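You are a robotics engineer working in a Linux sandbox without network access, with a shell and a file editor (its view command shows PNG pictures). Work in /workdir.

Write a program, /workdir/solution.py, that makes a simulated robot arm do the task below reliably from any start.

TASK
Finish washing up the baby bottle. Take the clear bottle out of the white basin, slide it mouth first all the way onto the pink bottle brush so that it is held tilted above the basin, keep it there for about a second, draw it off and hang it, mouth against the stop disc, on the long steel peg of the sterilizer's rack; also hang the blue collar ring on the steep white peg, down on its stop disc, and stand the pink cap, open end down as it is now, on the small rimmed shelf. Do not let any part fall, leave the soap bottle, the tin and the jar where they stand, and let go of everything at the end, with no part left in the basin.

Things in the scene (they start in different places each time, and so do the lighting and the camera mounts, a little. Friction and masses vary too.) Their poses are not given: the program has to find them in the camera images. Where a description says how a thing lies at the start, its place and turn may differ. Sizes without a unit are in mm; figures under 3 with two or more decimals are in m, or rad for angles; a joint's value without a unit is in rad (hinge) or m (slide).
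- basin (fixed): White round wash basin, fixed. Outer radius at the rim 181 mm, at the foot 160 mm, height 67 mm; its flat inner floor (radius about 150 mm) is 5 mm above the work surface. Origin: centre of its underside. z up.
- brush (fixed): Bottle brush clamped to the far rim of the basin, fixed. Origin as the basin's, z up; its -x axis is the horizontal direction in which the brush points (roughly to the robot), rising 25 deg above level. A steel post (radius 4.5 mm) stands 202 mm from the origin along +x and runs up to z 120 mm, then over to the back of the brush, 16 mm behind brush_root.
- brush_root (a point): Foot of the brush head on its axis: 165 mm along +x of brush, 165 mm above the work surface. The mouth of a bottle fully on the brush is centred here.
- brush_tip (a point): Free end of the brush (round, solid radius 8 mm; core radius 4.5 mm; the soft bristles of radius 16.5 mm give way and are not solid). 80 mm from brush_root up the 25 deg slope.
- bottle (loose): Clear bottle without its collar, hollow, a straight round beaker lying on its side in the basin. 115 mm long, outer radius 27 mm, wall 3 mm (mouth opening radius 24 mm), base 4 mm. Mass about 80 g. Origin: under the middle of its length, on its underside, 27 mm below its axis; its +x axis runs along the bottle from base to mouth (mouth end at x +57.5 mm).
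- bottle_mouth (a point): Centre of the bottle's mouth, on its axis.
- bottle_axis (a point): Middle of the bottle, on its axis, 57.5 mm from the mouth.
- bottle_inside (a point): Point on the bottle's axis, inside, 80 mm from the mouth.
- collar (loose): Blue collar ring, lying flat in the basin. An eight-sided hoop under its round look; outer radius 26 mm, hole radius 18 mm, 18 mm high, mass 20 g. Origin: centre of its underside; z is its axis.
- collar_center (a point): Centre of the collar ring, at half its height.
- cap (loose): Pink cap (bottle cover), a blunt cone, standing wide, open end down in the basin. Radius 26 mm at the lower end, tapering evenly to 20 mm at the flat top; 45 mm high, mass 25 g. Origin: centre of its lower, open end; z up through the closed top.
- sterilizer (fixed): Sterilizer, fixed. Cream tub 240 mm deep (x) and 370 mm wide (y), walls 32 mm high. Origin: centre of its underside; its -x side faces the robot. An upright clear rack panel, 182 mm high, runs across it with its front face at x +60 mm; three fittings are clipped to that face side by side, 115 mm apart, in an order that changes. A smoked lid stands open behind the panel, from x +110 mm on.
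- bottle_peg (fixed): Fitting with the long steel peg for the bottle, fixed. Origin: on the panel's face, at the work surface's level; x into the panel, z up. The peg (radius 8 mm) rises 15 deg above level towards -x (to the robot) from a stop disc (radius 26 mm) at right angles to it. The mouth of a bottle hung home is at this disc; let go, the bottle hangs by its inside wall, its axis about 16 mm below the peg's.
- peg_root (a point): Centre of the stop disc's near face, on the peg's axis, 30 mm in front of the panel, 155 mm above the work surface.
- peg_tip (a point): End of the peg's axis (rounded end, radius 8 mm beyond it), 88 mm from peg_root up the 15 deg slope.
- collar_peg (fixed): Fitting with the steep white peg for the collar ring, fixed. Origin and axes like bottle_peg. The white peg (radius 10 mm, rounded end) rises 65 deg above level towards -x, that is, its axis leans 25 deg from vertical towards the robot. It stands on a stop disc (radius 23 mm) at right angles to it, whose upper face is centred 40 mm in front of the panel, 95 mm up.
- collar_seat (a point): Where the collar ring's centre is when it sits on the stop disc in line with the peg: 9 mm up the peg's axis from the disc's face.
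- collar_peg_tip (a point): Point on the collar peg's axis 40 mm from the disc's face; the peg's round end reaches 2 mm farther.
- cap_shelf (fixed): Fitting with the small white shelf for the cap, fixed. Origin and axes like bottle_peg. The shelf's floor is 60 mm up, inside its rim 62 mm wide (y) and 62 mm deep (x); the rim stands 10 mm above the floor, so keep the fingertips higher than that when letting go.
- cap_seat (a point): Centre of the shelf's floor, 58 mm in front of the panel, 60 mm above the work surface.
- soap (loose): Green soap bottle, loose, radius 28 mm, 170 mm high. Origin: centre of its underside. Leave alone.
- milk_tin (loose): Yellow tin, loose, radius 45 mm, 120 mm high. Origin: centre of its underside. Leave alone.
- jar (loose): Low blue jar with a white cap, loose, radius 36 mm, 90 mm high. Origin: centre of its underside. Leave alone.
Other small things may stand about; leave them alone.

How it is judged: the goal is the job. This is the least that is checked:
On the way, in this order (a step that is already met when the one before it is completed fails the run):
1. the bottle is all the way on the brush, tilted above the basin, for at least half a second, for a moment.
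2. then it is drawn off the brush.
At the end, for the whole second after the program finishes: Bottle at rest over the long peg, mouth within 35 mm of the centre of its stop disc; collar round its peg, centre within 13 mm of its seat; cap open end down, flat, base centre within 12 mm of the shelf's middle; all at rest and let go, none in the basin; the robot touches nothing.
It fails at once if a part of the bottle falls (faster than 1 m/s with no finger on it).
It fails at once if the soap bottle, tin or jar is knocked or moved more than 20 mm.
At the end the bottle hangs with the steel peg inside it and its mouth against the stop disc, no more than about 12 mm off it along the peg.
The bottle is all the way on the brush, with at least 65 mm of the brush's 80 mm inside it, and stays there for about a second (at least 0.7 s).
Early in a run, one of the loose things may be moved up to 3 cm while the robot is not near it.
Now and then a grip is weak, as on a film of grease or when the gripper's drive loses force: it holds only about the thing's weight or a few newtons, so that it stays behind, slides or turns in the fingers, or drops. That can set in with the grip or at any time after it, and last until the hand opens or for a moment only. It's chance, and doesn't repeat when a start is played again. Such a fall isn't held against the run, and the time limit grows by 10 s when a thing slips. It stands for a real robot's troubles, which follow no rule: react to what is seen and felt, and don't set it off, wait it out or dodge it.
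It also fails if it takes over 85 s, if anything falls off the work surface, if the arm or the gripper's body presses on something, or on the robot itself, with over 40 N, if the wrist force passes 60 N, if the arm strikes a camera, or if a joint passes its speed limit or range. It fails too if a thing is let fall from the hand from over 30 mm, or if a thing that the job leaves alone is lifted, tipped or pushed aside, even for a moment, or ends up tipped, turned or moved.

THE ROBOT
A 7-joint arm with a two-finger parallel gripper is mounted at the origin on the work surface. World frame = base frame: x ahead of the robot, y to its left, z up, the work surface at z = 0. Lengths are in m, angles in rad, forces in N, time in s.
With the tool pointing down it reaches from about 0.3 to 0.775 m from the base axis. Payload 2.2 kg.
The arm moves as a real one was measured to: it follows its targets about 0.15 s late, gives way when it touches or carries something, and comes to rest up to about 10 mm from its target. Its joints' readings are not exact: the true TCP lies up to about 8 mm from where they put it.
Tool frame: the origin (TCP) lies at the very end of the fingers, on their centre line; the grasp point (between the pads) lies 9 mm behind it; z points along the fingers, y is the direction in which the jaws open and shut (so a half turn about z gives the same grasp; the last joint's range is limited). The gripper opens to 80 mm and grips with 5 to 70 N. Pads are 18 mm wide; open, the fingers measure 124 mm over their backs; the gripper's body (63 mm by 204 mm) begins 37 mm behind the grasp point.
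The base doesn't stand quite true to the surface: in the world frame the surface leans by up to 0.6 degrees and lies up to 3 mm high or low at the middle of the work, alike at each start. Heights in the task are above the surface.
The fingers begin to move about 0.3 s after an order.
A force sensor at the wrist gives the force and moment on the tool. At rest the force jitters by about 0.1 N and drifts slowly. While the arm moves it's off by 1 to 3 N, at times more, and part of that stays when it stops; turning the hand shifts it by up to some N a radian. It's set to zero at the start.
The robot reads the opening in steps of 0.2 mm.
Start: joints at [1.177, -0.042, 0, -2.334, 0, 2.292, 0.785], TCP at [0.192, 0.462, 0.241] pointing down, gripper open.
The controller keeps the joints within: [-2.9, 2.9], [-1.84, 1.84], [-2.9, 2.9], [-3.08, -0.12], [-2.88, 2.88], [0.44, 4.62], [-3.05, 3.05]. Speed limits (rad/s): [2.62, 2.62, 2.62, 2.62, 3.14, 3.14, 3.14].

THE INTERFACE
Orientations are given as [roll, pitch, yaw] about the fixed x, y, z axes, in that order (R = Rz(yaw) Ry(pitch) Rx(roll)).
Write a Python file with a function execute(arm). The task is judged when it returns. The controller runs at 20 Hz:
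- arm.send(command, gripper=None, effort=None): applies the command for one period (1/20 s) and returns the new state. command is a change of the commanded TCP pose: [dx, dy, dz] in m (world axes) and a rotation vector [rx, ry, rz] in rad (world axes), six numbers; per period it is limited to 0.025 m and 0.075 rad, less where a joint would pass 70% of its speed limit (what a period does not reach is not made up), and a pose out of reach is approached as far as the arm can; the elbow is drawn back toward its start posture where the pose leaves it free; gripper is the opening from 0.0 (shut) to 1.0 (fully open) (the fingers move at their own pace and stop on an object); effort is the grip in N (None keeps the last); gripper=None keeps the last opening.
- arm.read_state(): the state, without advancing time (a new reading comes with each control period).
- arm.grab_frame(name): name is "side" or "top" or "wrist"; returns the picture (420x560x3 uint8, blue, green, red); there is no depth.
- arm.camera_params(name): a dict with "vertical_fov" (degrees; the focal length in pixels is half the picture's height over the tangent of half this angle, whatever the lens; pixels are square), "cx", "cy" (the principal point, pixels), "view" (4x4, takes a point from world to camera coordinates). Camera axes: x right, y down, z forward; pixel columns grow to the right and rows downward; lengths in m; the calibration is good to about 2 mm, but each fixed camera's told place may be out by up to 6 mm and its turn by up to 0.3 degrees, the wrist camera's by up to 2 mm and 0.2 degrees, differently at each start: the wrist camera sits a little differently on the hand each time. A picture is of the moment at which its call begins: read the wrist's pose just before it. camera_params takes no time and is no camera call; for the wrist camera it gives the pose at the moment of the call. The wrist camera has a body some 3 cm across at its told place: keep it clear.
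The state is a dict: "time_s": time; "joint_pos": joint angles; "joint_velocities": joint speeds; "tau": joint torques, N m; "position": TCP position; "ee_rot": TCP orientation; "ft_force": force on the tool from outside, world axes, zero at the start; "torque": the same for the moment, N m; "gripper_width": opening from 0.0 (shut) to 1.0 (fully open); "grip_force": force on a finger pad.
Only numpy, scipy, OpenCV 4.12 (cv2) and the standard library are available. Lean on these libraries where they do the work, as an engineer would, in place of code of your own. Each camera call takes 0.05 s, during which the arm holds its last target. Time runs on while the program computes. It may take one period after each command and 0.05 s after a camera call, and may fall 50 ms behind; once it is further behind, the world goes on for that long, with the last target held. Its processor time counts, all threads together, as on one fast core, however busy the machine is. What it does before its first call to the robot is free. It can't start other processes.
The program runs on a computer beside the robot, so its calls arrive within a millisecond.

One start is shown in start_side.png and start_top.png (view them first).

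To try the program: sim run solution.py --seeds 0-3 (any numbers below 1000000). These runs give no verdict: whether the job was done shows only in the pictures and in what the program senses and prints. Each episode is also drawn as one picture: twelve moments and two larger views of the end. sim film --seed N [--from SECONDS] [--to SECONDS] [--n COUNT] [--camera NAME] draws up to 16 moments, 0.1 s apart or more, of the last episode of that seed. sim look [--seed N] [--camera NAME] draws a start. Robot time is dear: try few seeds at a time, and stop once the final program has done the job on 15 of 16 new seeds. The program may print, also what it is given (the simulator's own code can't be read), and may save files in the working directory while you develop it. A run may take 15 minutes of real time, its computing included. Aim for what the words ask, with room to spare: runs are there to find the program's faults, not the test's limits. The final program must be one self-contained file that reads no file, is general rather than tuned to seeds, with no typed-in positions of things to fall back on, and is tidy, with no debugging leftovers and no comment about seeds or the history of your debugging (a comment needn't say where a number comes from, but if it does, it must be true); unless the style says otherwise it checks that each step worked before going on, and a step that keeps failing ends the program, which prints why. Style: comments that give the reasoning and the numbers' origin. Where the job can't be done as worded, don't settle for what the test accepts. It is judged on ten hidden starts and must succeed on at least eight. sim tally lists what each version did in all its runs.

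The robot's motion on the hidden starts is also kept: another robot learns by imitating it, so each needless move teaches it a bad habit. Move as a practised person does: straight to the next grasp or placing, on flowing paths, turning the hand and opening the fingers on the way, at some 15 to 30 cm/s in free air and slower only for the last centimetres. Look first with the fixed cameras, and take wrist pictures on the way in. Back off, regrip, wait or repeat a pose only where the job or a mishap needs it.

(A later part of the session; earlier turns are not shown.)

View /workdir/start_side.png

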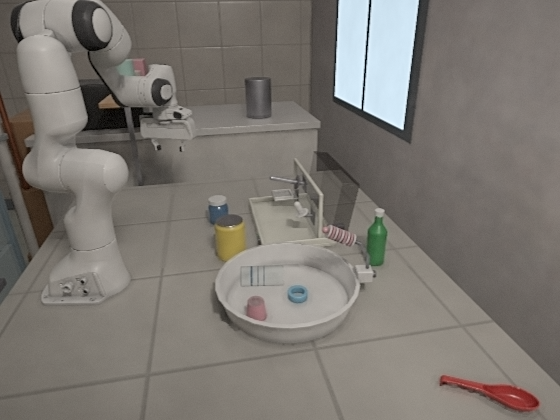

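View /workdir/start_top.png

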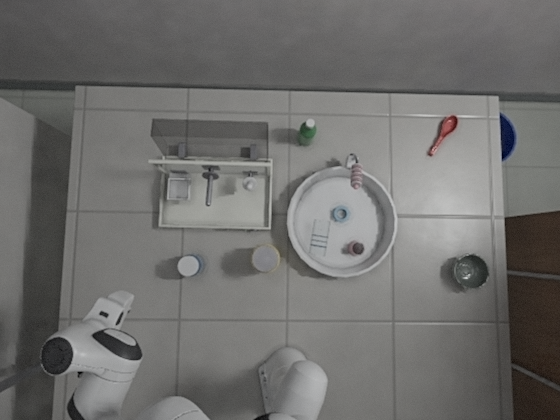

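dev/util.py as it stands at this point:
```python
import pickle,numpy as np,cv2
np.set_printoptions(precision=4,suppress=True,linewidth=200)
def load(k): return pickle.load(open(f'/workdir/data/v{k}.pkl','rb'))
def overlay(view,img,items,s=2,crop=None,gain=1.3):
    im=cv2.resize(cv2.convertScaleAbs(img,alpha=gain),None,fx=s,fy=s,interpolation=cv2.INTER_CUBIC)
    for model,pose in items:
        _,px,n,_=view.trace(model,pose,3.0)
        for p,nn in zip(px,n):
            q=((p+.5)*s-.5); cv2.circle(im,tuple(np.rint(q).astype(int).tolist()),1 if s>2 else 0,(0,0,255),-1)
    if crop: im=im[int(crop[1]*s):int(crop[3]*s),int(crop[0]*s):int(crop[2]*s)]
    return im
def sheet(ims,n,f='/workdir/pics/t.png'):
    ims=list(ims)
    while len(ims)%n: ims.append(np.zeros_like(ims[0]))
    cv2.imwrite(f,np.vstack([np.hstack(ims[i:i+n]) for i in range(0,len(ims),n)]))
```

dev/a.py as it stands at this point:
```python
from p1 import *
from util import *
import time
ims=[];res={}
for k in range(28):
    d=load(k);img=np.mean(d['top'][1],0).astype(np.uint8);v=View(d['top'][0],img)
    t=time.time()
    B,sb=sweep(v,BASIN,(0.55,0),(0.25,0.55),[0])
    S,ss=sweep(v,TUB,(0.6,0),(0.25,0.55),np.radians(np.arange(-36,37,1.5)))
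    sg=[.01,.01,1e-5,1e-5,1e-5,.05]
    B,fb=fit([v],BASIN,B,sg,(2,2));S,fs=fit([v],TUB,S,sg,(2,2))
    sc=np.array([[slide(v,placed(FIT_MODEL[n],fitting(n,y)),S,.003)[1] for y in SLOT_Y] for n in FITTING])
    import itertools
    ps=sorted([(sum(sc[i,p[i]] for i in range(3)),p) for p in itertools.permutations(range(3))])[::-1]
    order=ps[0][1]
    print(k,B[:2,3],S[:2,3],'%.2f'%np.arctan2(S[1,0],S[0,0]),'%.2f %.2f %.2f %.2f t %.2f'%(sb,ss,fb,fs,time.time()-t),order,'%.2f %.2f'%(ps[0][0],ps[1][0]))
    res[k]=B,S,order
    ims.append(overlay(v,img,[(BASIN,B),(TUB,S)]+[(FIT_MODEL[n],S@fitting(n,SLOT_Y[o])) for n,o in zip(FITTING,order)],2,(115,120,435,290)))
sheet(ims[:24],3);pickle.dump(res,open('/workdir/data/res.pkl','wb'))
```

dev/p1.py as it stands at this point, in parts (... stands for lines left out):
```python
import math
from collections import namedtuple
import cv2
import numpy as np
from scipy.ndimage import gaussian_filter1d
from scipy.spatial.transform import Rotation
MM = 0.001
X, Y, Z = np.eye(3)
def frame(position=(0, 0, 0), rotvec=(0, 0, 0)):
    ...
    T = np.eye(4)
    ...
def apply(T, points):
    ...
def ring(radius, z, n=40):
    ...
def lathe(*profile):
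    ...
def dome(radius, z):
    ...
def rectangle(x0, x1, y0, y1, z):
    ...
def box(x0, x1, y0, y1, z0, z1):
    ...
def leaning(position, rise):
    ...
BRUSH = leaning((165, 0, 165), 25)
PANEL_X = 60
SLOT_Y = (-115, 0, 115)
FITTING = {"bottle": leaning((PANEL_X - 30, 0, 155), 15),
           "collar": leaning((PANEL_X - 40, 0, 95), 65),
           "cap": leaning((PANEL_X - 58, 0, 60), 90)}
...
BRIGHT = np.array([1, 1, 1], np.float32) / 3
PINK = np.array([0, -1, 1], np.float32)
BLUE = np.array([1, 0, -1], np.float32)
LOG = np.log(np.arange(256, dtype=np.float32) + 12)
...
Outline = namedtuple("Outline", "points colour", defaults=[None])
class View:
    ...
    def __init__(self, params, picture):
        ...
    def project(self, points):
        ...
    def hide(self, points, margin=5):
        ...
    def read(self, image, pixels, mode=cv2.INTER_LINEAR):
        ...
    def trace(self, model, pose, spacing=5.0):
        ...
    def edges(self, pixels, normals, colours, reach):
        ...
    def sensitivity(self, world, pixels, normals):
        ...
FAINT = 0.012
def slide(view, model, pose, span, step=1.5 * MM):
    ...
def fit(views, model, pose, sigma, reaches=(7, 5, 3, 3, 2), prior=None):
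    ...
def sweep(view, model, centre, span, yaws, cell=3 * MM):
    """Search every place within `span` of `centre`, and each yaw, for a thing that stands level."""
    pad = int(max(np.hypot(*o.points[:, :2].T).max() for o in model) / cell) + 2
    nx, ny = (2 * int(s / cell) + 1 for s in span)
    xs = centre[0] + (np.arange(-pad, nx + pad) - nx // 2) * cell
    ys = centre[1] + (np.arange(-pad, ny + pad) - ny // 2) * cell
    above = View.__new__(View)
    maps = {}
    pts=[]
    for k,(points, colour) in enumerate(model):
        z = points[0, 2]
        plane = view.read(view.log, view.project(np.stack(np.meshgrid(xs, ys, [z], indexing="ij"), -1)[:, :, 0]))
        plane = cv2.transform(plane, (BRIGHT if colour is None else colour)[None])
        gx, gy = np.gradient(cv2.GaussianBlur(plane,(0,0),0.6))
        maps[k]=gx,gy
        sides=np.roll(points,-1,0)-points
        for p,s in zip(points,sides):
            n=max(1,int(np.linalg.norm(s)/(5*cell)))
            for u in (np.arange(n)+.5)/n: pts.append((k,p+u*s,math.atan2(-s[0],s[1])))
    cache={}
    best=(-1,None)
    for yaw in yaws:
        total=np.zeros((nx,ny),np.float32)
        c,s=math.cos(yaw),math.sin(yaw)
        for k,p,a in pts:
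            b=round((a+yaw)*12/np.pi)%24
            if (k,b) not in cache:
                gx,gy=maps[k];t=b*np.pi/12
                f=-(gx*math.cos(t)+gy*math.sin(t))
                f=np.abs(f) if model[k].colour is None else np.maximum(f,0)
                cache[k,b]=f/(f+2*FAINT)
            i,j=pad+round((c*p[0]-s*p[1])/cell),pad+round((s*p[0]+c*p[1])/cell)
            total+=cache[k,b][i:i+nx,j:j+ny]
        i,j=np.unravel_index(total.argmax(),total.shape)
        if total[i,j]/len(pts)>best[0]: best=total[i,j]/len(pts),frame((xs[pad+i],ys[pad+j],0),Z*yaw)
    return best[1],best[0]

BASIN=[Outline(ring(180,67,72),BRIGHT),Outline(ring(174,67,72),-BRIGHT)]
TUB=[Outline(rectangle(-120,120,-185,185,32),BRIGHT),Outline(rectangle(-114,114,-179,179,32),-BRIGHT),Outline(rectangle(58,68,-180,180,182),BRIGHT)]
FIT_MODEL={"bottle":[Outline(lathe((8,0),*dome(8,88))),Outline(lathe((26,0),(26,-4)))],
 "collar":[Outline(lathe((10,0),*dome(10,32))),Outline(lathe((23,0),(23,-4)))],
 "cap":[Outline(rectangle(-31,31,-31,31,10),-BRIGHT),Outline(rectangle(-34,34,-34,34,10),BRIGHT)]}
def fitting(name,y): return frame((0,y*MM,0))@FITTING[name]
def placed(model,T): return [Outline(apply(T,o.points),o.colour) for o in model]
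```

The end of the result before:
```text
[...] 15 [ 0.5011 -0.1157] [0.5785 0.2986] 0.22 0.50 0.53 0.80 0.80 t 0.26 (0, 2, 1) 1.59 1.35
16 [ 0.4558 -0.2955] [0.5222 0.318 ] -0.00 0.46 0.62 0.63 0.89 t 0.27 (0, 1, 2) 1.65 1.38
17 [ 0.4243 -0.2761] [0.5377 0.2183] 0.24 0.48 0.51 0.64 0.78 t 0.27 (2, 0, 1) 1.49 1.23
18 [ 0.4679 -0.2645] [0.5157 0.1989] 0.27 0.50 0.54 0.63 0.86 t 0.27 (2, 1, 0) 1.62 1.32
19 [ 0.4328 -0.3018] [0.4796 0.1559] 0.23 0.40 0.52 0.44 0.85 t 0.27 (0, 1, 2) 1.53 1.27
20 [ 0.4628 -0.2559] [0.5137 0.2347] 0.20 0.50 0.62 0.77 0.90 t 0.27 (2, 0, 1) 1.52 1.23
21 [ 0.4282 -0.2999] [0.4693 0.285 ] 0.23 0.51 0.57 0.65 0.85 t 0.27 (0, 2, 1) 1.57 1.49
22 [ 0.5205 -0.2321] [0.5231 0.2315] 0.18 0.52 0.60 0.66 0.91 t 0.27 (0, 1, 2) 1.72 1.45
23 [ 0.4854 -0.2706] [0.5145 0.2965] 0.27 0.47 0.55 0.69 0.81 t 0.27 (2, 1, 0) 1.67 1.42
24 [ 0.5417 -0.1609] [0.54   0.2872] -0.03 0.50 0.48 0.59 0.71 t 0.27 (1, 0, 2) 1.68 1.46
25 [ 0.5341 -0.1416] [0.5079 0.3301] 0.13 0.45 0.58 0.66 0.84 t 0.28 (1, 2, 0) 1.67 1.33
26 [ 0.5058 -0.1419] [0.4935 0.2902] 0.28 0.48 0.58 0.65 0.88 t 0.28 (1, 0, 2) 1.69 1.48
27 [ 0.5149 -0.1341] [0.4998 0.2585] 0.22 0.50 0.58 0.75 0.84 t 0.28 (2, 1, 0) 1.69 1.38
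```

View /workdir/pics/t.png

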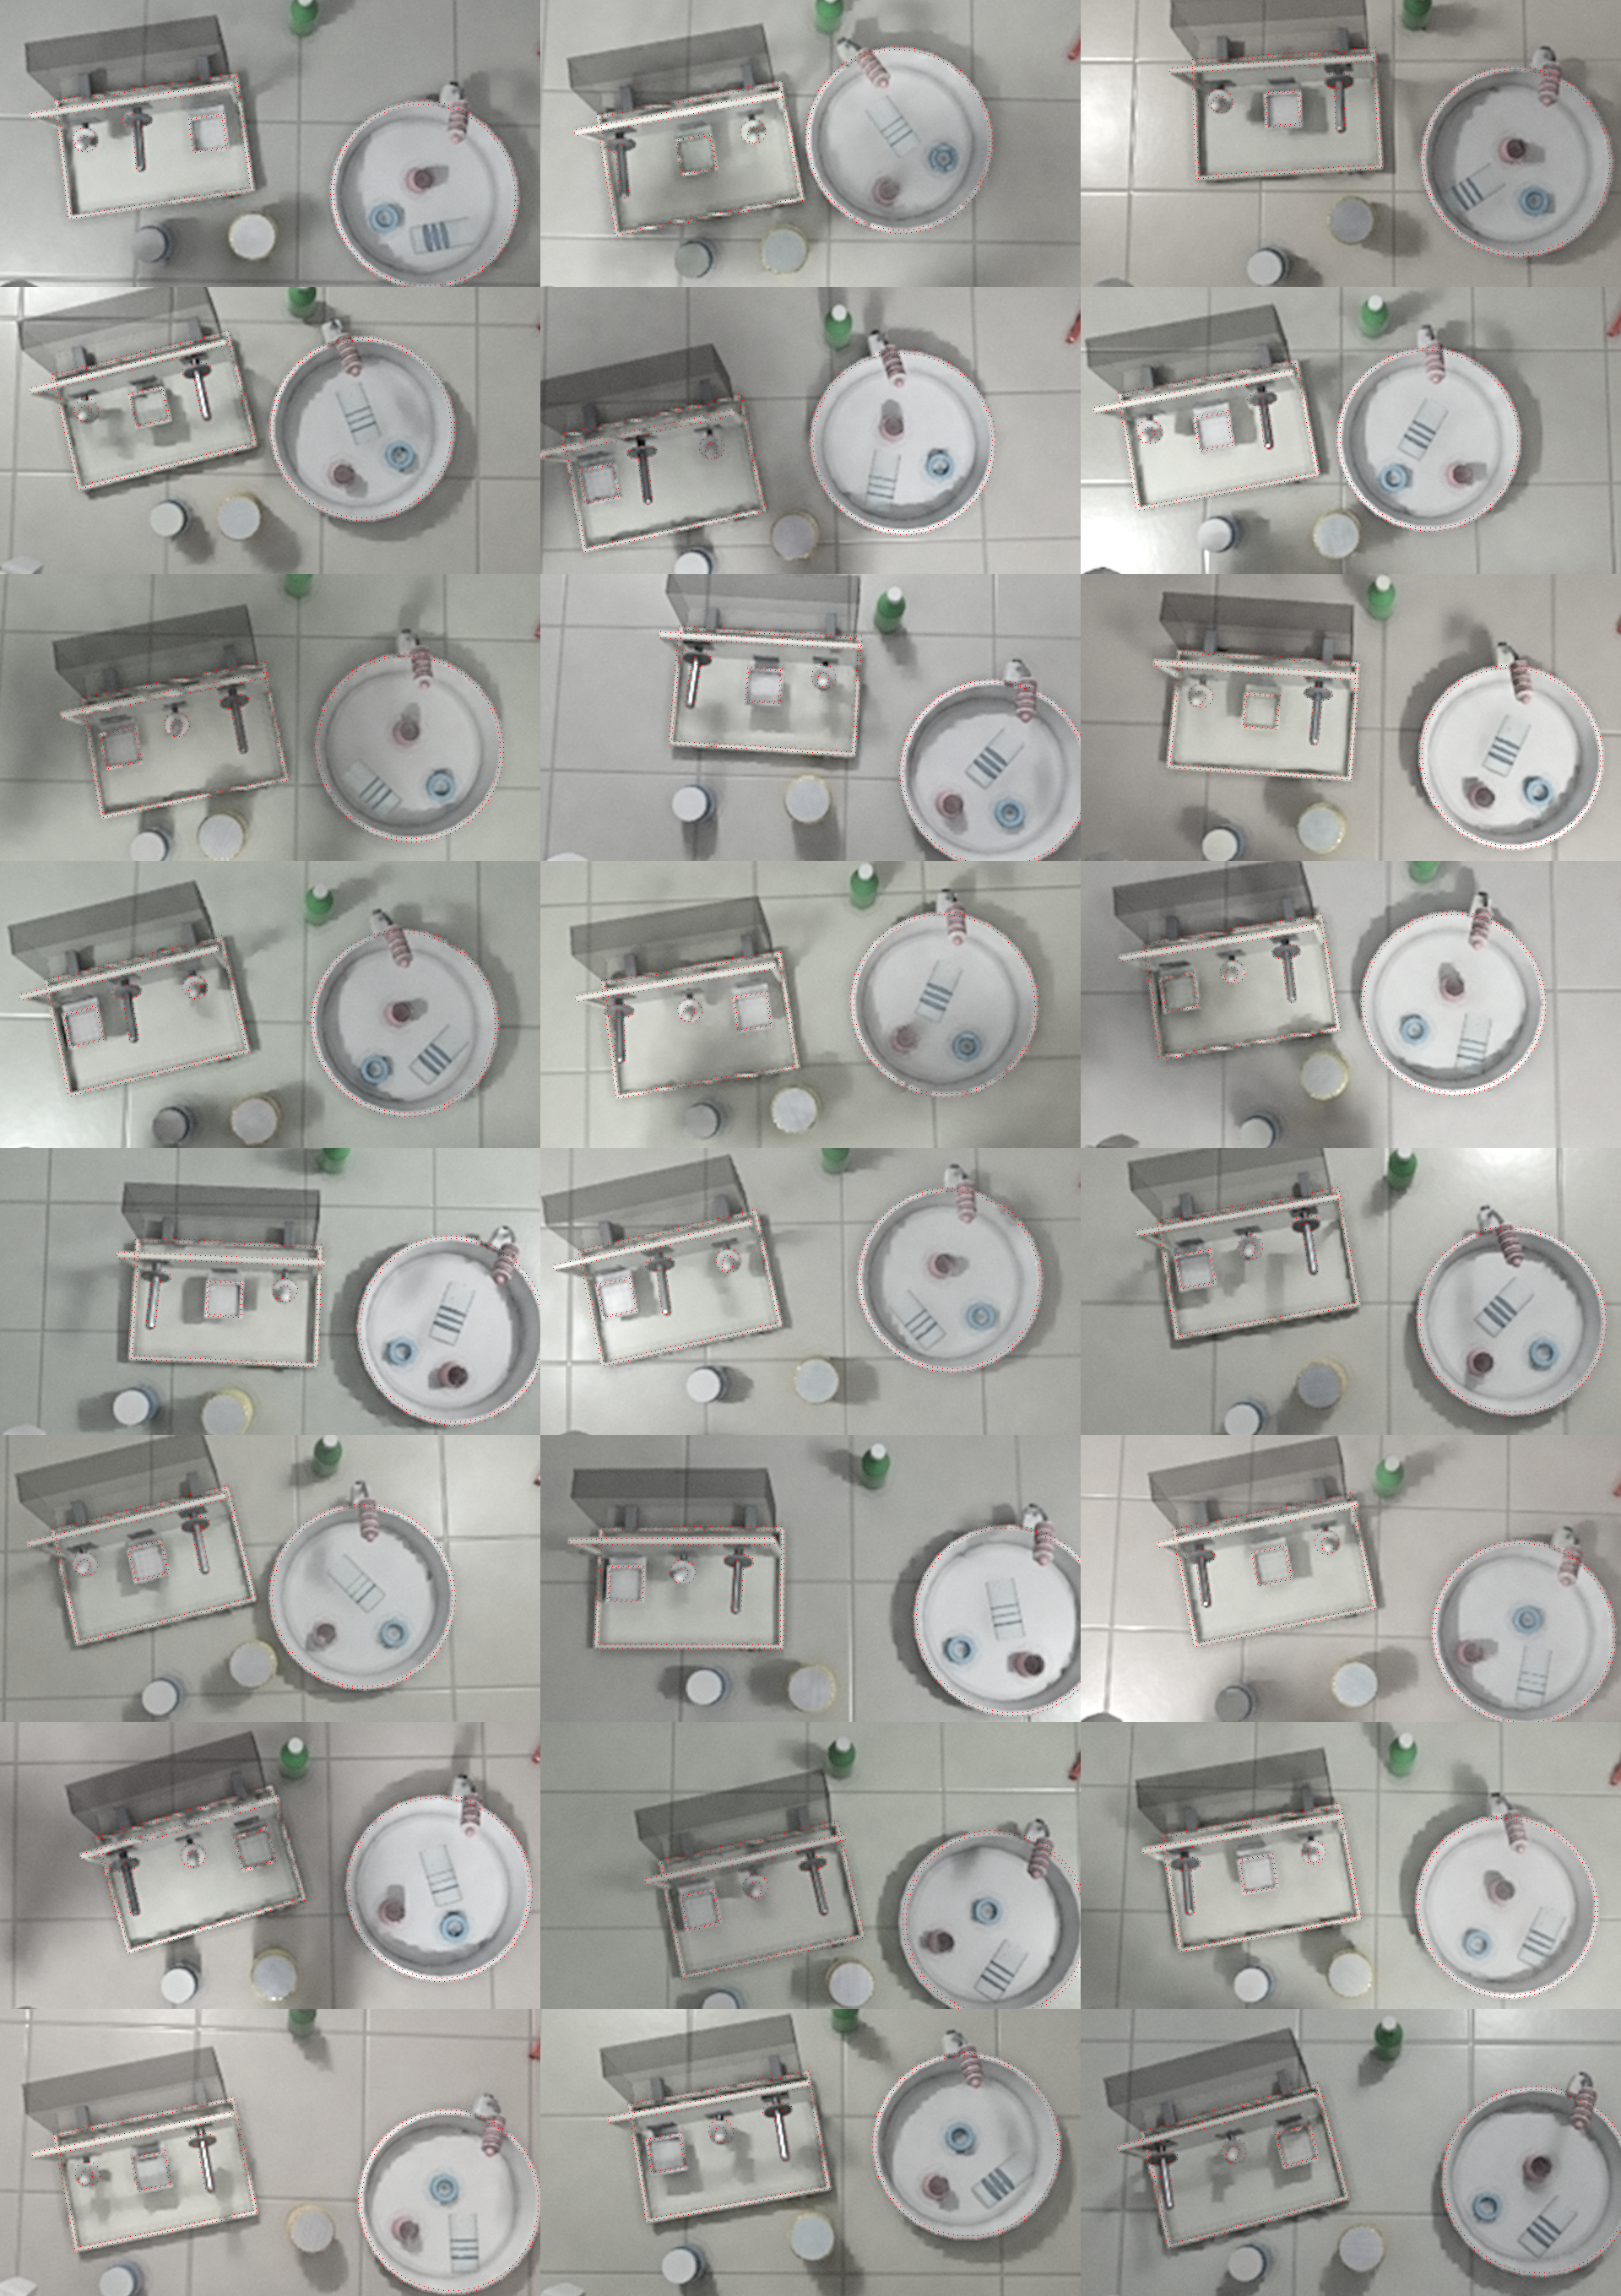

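```bash
cd /workdir; cat > dev/a.py <<'E'
from p1 import *
from util import *
res=pickle.load(open('/workdir/data/res.pkl','rb'))
def fingers(v,s):
    T=frame(s['position'],Rotation.from_euler('xyz',s['ee_rot']).as_rotvec());w=s['gripper_width']*40
    for g in(1,-1): v.hide(apply(T,np.vstack([box(-10,10,g*w,g*(w+16),0,-18),box(-12,12,g*w,g*(w+24),-40,-50)])))
def prof(views,pts,pose,sel=None,label=''):
    # mean signed brightness-gradient profile across an outline, in mm outward
    mm=np.arange(-12,12.1,.5);acc=[]
    for v,P in zip(views,pose):
        w,px,n,c=v.trace([Outline(pts)],P,3)
        if not len(w):continue
        loc=apply(np.linalg.inv(P),w)/MM
        k=np.ones(len(w),bool) if sel is None else sel(loc)
        if not k.any(): continue
        g=np.linalg.norm(v.sensitivity(w,px,n)[:,:2],axis=1)*MM
        pr=v.read(v.log,(px[:,None]+(mm[None,:,None]*g[:,None,None])*n[:,None])[k]).mean(2)
        acc.append(-np.gradient(pr,axis=1))
    a=np.vstack(acc).mean(0)
    pk=[i for i in range(1,len(mm)-1) if abs(a[i])>=max(abs(a[i-1]),abs(a[i+1])) and abs(a[i])>.25*abs(a).max()]
    print(label,[(float(mm[i]),round(float(a[i]),3)) for i in pk])
if __name__=='__main__':
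  ims=[];V=[];P=[];O=[]
  for k in range(4):
    d=load(k);B,S,order=res[k]
    M=sum([placed(FIT_MODEL[n],fitting(n,SLOT_Y[o])) for n,o in zip(FITTING,order)],[])
    for s,c,img in d['shots'][:2]:
        v=View(c,img);fingers(v,s)
        S1,sc=slide(v,M+TUB,S,.018)
        S1,f=fit([v],M,S1,[.01,.01,.01,.01,.01,.02])
        print(k,(S1-S)[:3,3]/MM,Rotation.from_matrix(S1[:3,:3]@S[:3,:3].T).as_rotvec(),sc,f)
        ims.append(overlay(v,img,[(M+TUB,S1)],1.9));V.append(v);P.append(S1);O.append(order)
  sheet([ims[i] for i in(0,2,5,7)],2)
  r=TUB[0].points
  for nm,sel in dict(front=lambda l:l[:,0]<-119,left=lambda l:l[:,1]>184,right=lambda l:l[:,1]<-184,back=lambda l:l[:,0]>119).items(): prof(V,r,P,sel,nm)
  for nm,sel in dict(front=lambda l:l[:,0]<58.1,back=lambda l:l[:,0]>67.9).items():
      prof(V[::2],TUB[2].points,P[::2],sel,'bar'+nm);prof(V[1::2],TUB[2].points,P[1::2],sel,'bar'+nm)
  for i,n in enumerate(FITTING):
      for o in FIT_MODEL[n]: prof(V,o.points,[p@fitting(n,SLOT_Y[q[i]]) for p,q in zip(P,O)],None,n)
E
python3 dev/a.py; cp dev/a.py dev/cal.py
```

View /workdir/pics/t.png

```text
0 [0.8545 1.7986 8.366 ] [ 0.0122 -0.0052  0.0082] 0.4475011 0.91974324
0 [ 2.5766 -2.092   5.9168] [ 0.0015 -0.0088  0.0088] 0.48870647 0.8377632
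1 [ 7.0587 -2.0291  6.6679] [ 0.0054 -0.0051  0.0044] 0.44619364 0.9033718
1 [ 8.6169 -5.0827  6.8083] [ 0.     -0.0021 -0.0005] 0.53458625 0.80786
2 [-3.0589  0.6258  7.9234] [ 0.0019 -0.0025 -0.0032] 0.52593905 0.8507684
2 [-0.9279 -0.8389  3.7549] [-0.0003 -0.0077 -0.0027] 0.44668904 0.63905305
3 [1.1779 6.2153 8.8869] [ 0.006  -0.0053  0.0023] 0.35599157 0.9081977
3 [2.7143 3.3731 7.685 ] [ 0.0081 -0.0054  0.0014] 0.47410792 0.8118414
front [(-8.0, -0.06), (-1.5, 0.088)]
left [(-7.5, -0.058), (-1.0, 0.03)]
right [(-8.5, -0.023), (-2.0, 0.069)]
back [(-9.0, -0.012), (-5.0, -0.012), (-0.5, 0.03), (2.5, -0.015), (5.5, -0.01)]
barfront [(-8.0, -0.077), (-6.5, -0.076), (-0.5, 0.044), (2.5, 0.039)]
barfront [(-11.0, -0.037), (-4.0, 0.032), (-2.0, 0.066), (1.0, 0.033), (7.0, -0.024)]
barback [(-9.5, -0.04), (2.5, 0.139), (7.0, 0.073), (8.5, 0.074)]
barback [(-11.5, -0.031), (-8.0, -0.065), (-6.0, -0.031), (1.0, 0.033), (3.0, 0.066), (9.0, 0.034), (11.0, -0.019)]
bottle [(-11.0, -0.059), (-7.5, 0.041), (-5.5, 0.078), (0.0, -0.127)]
bottle [(-9.5, -0.014), (-3.5, -0.028), (-0.5, -0.05)]
collar [(-4.5, -0.032), (-2.5, -0.022), (-1.5, 0.013), (3.0, -0.012)]
collar [(-9.0, -0.018), (-1.0, 0.021), (0.5, 0.017), (2.5, -0.006)]
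cap [(-4.5, 0.038), (0.0, -0.117), (4.0, 0.09)]
cap [(-7.0, 0.035), (-3.0, -0.108), (1.0, 0.089)]
```

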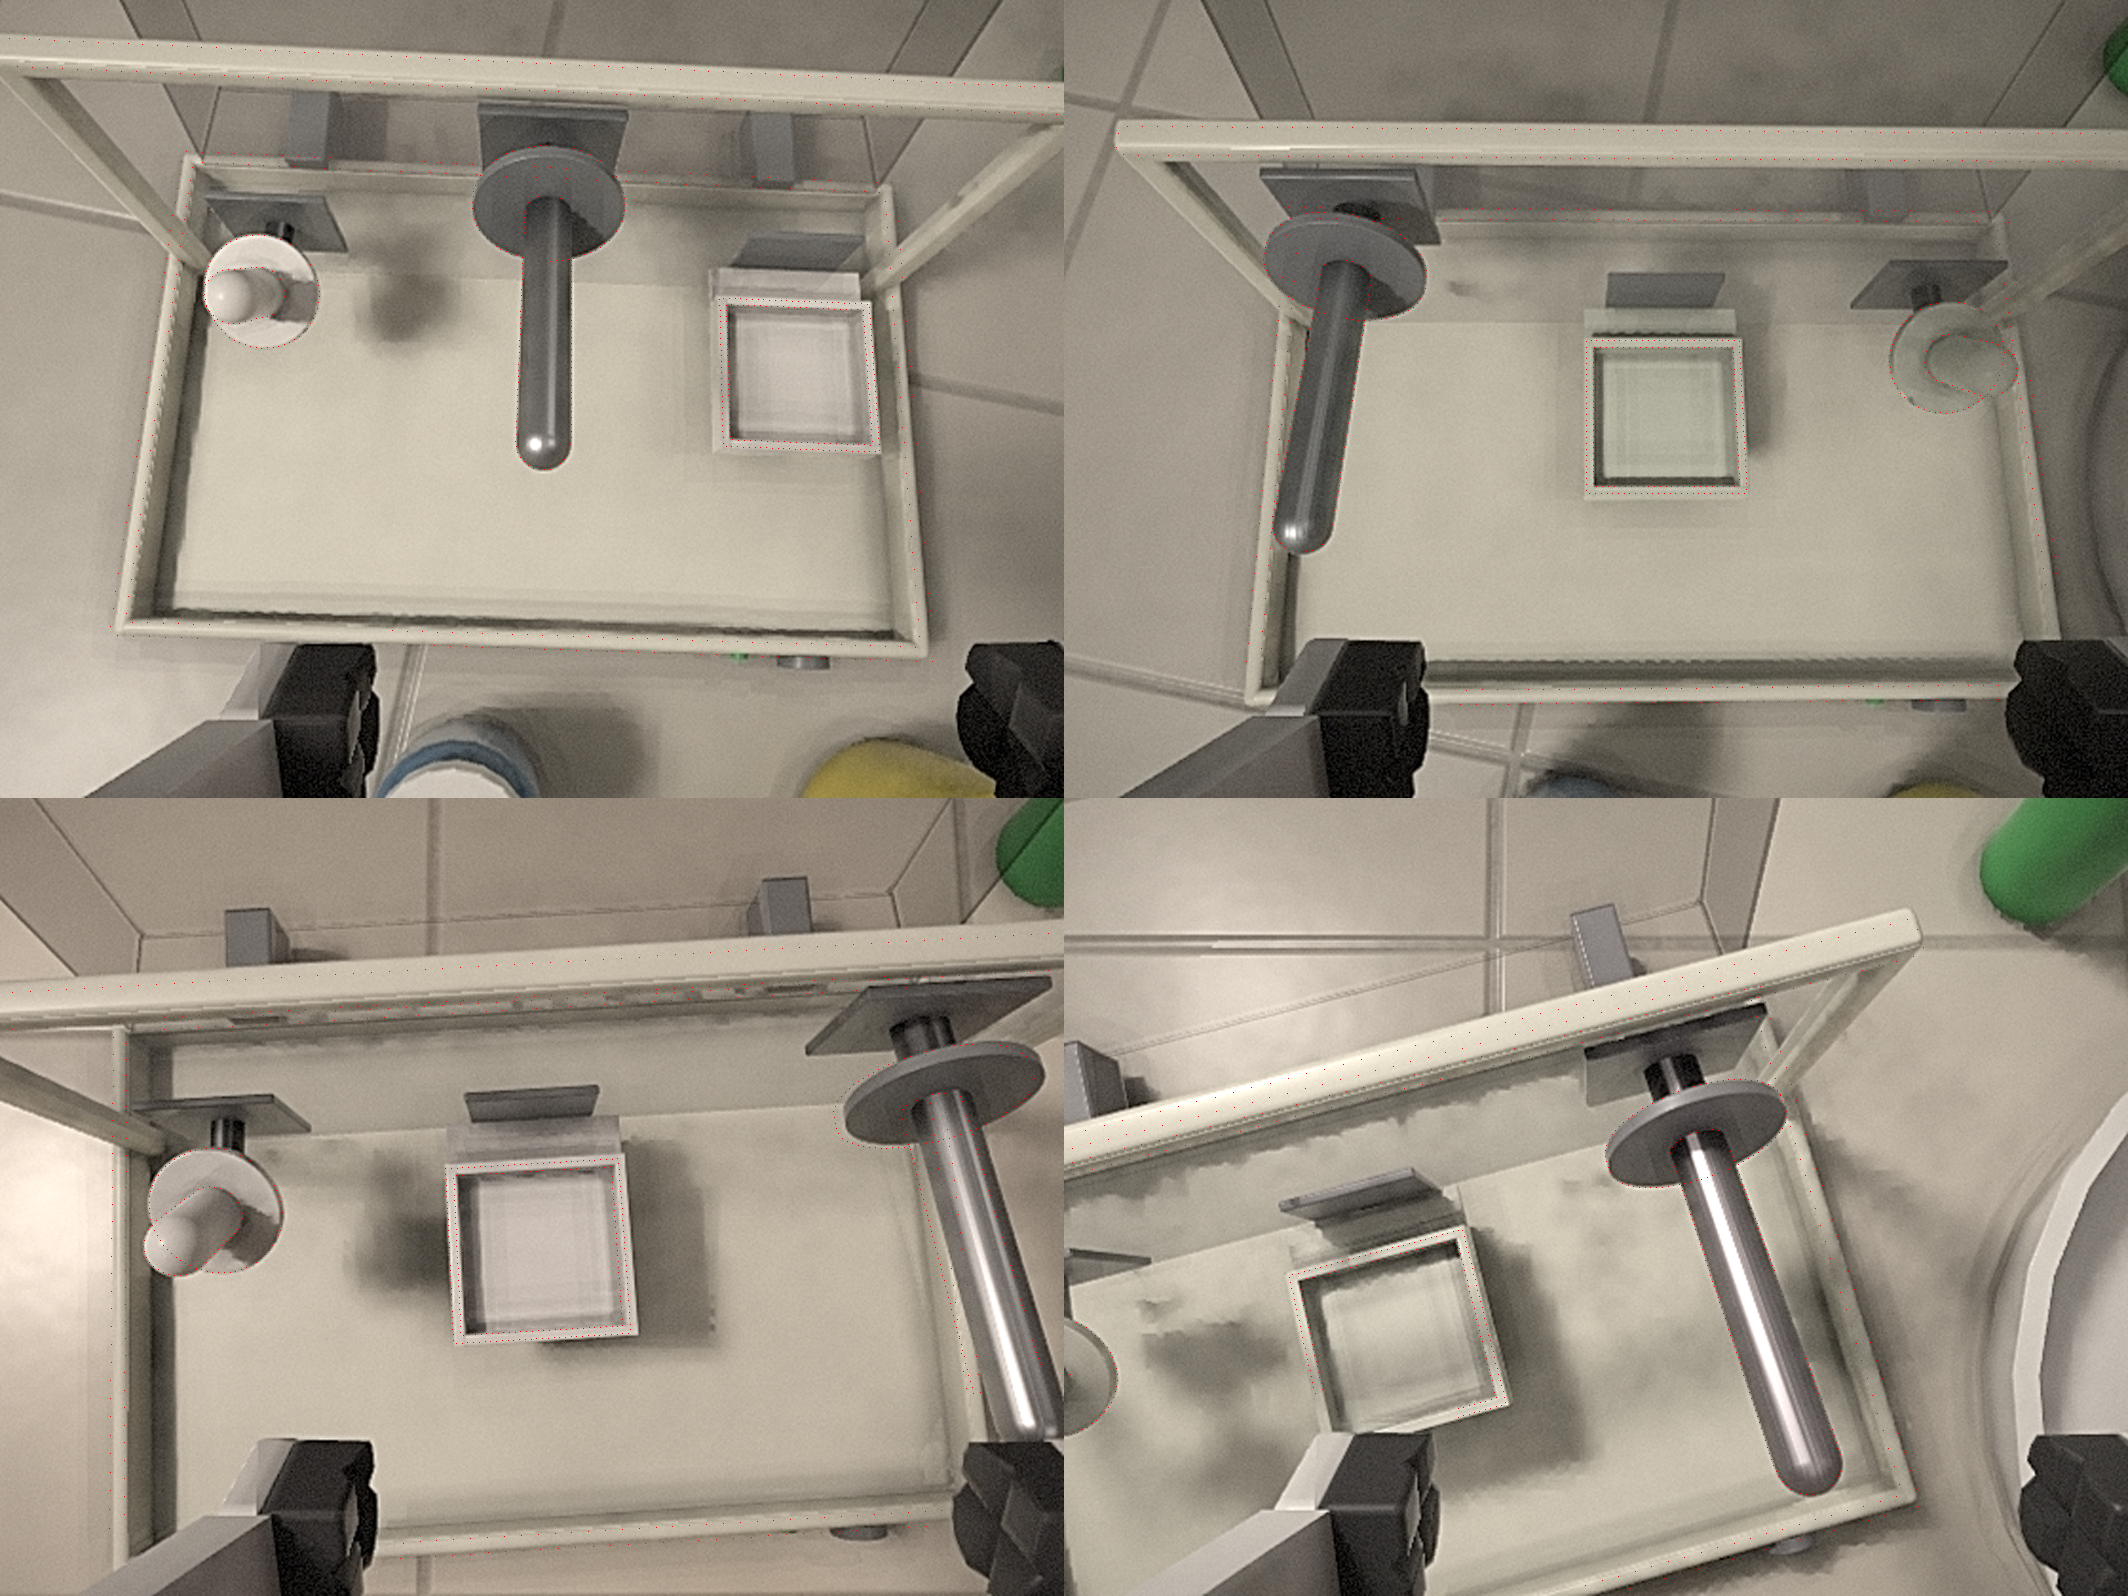

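```bash
cd /workdir; sed -i 's/rectangle(-34,34,-34,34,10)/rectangle(-35,35,-35,35,10)/; s/^TUB=.*/TUB=[Outline(rectangle(-119,119,-184,184,31),BRIGHT),Outline(rectangle(-112,112,-177,177,31),-BRIGHT),Outline(rectangle(59,70,-180,180,183),BRIGHT)]/' dev/p1.py
cat > dev/a.py <<'E'
from cal import *
from scipy.optimize import minimize
VV=[];PP=[]
for k in range(4):
    d=load(k);B,S,order=res[k]
    Ms={n:placed(FIT_MODEL[n],fitting(n,SLOT_Y[o])) for n,o in zip(FITTING,order)};M=sum(Ms.values(),[])
    for s,c,img in d['shots'][:2]:
        v=View(c,img);fingers(v,s)
        S1,sc=slide(v,M+TUB,S,.018)
        S1,f=fit([v],M+TUB[:2],S1,[.01,.01,.01,.01,.01,.02],(10,7,5,3,3,2,2));VV.append(v);PP.append(S1)
        out=[]
        for n in Ms:
            S2,f2=fit([v],Ms[n],S1,[.01,.01,1e-5,1e-5,1e-5,1e-5]);out.append((np.linalg.inv(S1)@S2)[:2,3]/MM)
        print(k,order,(S1-S)[:3,3]/MM,Rotation.from_matrix(S1[:3,:3]@S[:3,:3].T).as_rotvec(),'%.2f'%f,np.round(out,1).tolist())
# bar
for nm,sel in dict(front=lambda l:l[:,0]<59.1,back=lambda l:l[:,0]>69.9).items():
    for v,p in zip(VV,PP): prof([v],TUB[2].points,[p],sel,'bar'+nm)
E
python3 dev/a.py
cat > dev/b.py <<'E'
from cal import *
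ims=[]
for k in range(4):
    d=load(k);B,S,order=res[k]
    for s,c,img in d['shots'][2:]:
        v=View(c,img);fingers(v,s)
        B1,sc=slide(v,BASIN,B,.018);B1,f=fit([v],BASIN,B1,[.01,.01,.01,.005,.005,1e-5]);print(k,(B1-B)[:3,3]/MM,f)
        prof([v],BASIN[0].points,[B1])
    L=v.log
    f=lambda a,s:cv2.cvtColor(np.clip(128+a*s,0,255).astype(np.uint8),cv2.COLOR_GRAY2BGR)
    vt=View(d['top'][0],np.mean(d['top'][1],0).astype(np.uint8));p=vt.project(B[:3,3]).astype(int)
    cr=lambda a:cv2.resize(a[p[1]-60:p[1]+60,p[0]-80:p[0]+80],(560,420),interpolation=cv2.INTER_CUBIC)
    ims+=[f(L@PINK,300),f(L@BLUE,300),f(cr(vt.log@PINK),400),f(cr(vt.log@BLUE),400)]
sheet(ims,4)
E
python3 dev/b.py
```

View /workdir/pics/t.png

```text
0 (1, 2, 0) [1.0925 2.0746 7.8779] [ 0.0138 -0.0053  0.0089] 0.89 [[-0.1, -0.0], [0.1, 0.3], [0.1, -0.1]]
0 (1, 2, 0) [ 3.5067 -1.586   6.2146] [ 0.0052 -0.0148  0.0066] 0.87 [[-0.1, -0.0], [-0.1, 0.2], [-0.0, 0.0]]
1 (2, 0, 1) [ 6.8103 -1.4584  7.1032] [ 0.0113 -0.0053  0.0047] 0.78 [[-0.1, -0.0], [0.1, -0.1], [0.2, -0.1]]
1 (2, 0, 1) [ 9.0913 -4.5316  6.8499] [ 0.0059 -0.0095  0.0021] 0.84 [[-0.3, 0.7], [-0.1, -0.1], [-0.0, -0.0]]
2 (0, 2, 1) [-2.7984  1.5734  7.7322] [ 0.0112 -0.0037  0.0033] 0.88 [[-0.1, -0.3], [0.0, -0.3], [0.1, 0.2]]
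2 (0, 2, 1) [-0.062  -1.4797  6.4004] [ 0.009  -0.0142  0.0023] 0.81 [[0.0, -0.0], [-0.0, -0.0], [-0.1, 0.0]]
3 (0, 2, 1) [1.068  6.6326 8.6929] [ 0.0106 -0.0033  0.0046] 0.83 [[-0.1, -0.0], [0.0, -0.1], [0.2, -0.0]]
3 (0, 2, 1) [3.2014 3.3076 7.4872] [ 0.0078 -0.0095  0.0038] 0.84 [[-0.1, -0.0], [0.2, 0.1], [0.2, 0.2]]
barfront [(-10.0, -0.103), (1.0, 0.046), (4.5, 0.047)]
barfront [(-11.5, -0.101), (-2.5, 0.032), (0.5, 0.094), (2.0, -0.034)]
barfront [(-10.5, -0.128), (0.5, 0.034), (4.0, 0.082)]
barfront [(-10.5, -0.112), (0.5, 0.099)]
barfront [(-8.5, -0.354), (-6.5, -0.355), (-4.0, -0.357)]
barfront [(-11.0, -0.122), (-2.0, 0.054), (0.0, 0.131), (2.0, -0.073), (3.5, 0.069), (6.0, -0.035), (9.5, -0.038)]
barfront [(-10.0, -0.229), (-7.0, -0.196), (-5.5, -0.196), (-1.5, 0.081), (1.0, 0.069), (6.0, -0.088)]
barfront [(-11.5, -0.122), (-2.0, 0.101), (-0.5, 0.091), (2.0, 0.056), (3.0, 0.055), (6.5, -0.048), (7.5, -0.045)]
barback [(-1.0, 0.102)]
barback [(-8.5, -0.031), (0.5, 0.102), (7.0, 0.118), (9.0, -0.038)]
barback [(-0.5, 0.129)]
barback [(-11.5, -0.104), (-0.5, 0.111), (1.0, -0.033), (7.0, 0.028), (10.0, -0.044)]
0 [ 5.6225 -8.2645  1.093 ] 0.4424898
 [(-6.5, -0.042), (0.0, 0.034), (6.0, 0.021)]
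0 [ 4.8194 -9.2833  1.9186] 0.38704583
 [(-6.5, -0.054), (0.0, 0.049), (2.0, 0.027), (4.0, 0.03)]
1 [  8.2635 -12.9282   3.7004] 0.5208861
 [(-8.0, -0.045), (0.0, 0.095)]
1 [  8.1624 -14.0045   2.1513] 0.7158265
 [(-9.5, -0.022), (-6.5, -0.05), (0.5, 0.076), (3.0, 0.022), (8.0, 0.034)]
2 [  0.9491 -10.2411  -0.1814] 0.44242424
 [(-6.0, -0.082), (2.5, 0.047), (4.5, 0.021), (8.5, 0.023)]
2 [-0.979  -9.0538 -3.2641] 0.538659
 [(-6.0, -0.13), (2.5, 0.062), (4.5, 0.102), (10.0, 0.11)]
3 [ 6.8185  0.4668 -0.3918] 0.529143
 [(-7.5, -0.044), (-3.5, 0.018), (0.5, 0.04), (4.0, 0.062), (6.5, 0.037), (9.5, 0.038)]
3 [ 5.1538 -3.0113  1.9002] 0.568642
 [(-8.0, 0.034), (0.0, 0.096), (3.5, 0.065), (5.5, 0.035), (7.0, 0.034), (8.5, 0.059), (11.0, 0.033)]
Traceback (most recent call last):
  File "/workdir/dev/a.py", line 17, in <module>
    for v,p in zip(VV,PP): prof([v],TUB[2].points,[p],sel,'bar'+nm)
                           ~~~~^^^^^^^^^^^^^^^^^^^^^^^^^^^^^^^^^^^^
  File "/workdir/dev/cal.py", line 19, in prof
    a=np.vstack(acc).mean(0)
      ~~~~~~~~~^^^^^
ValueError: need at least one array to concatenate
```

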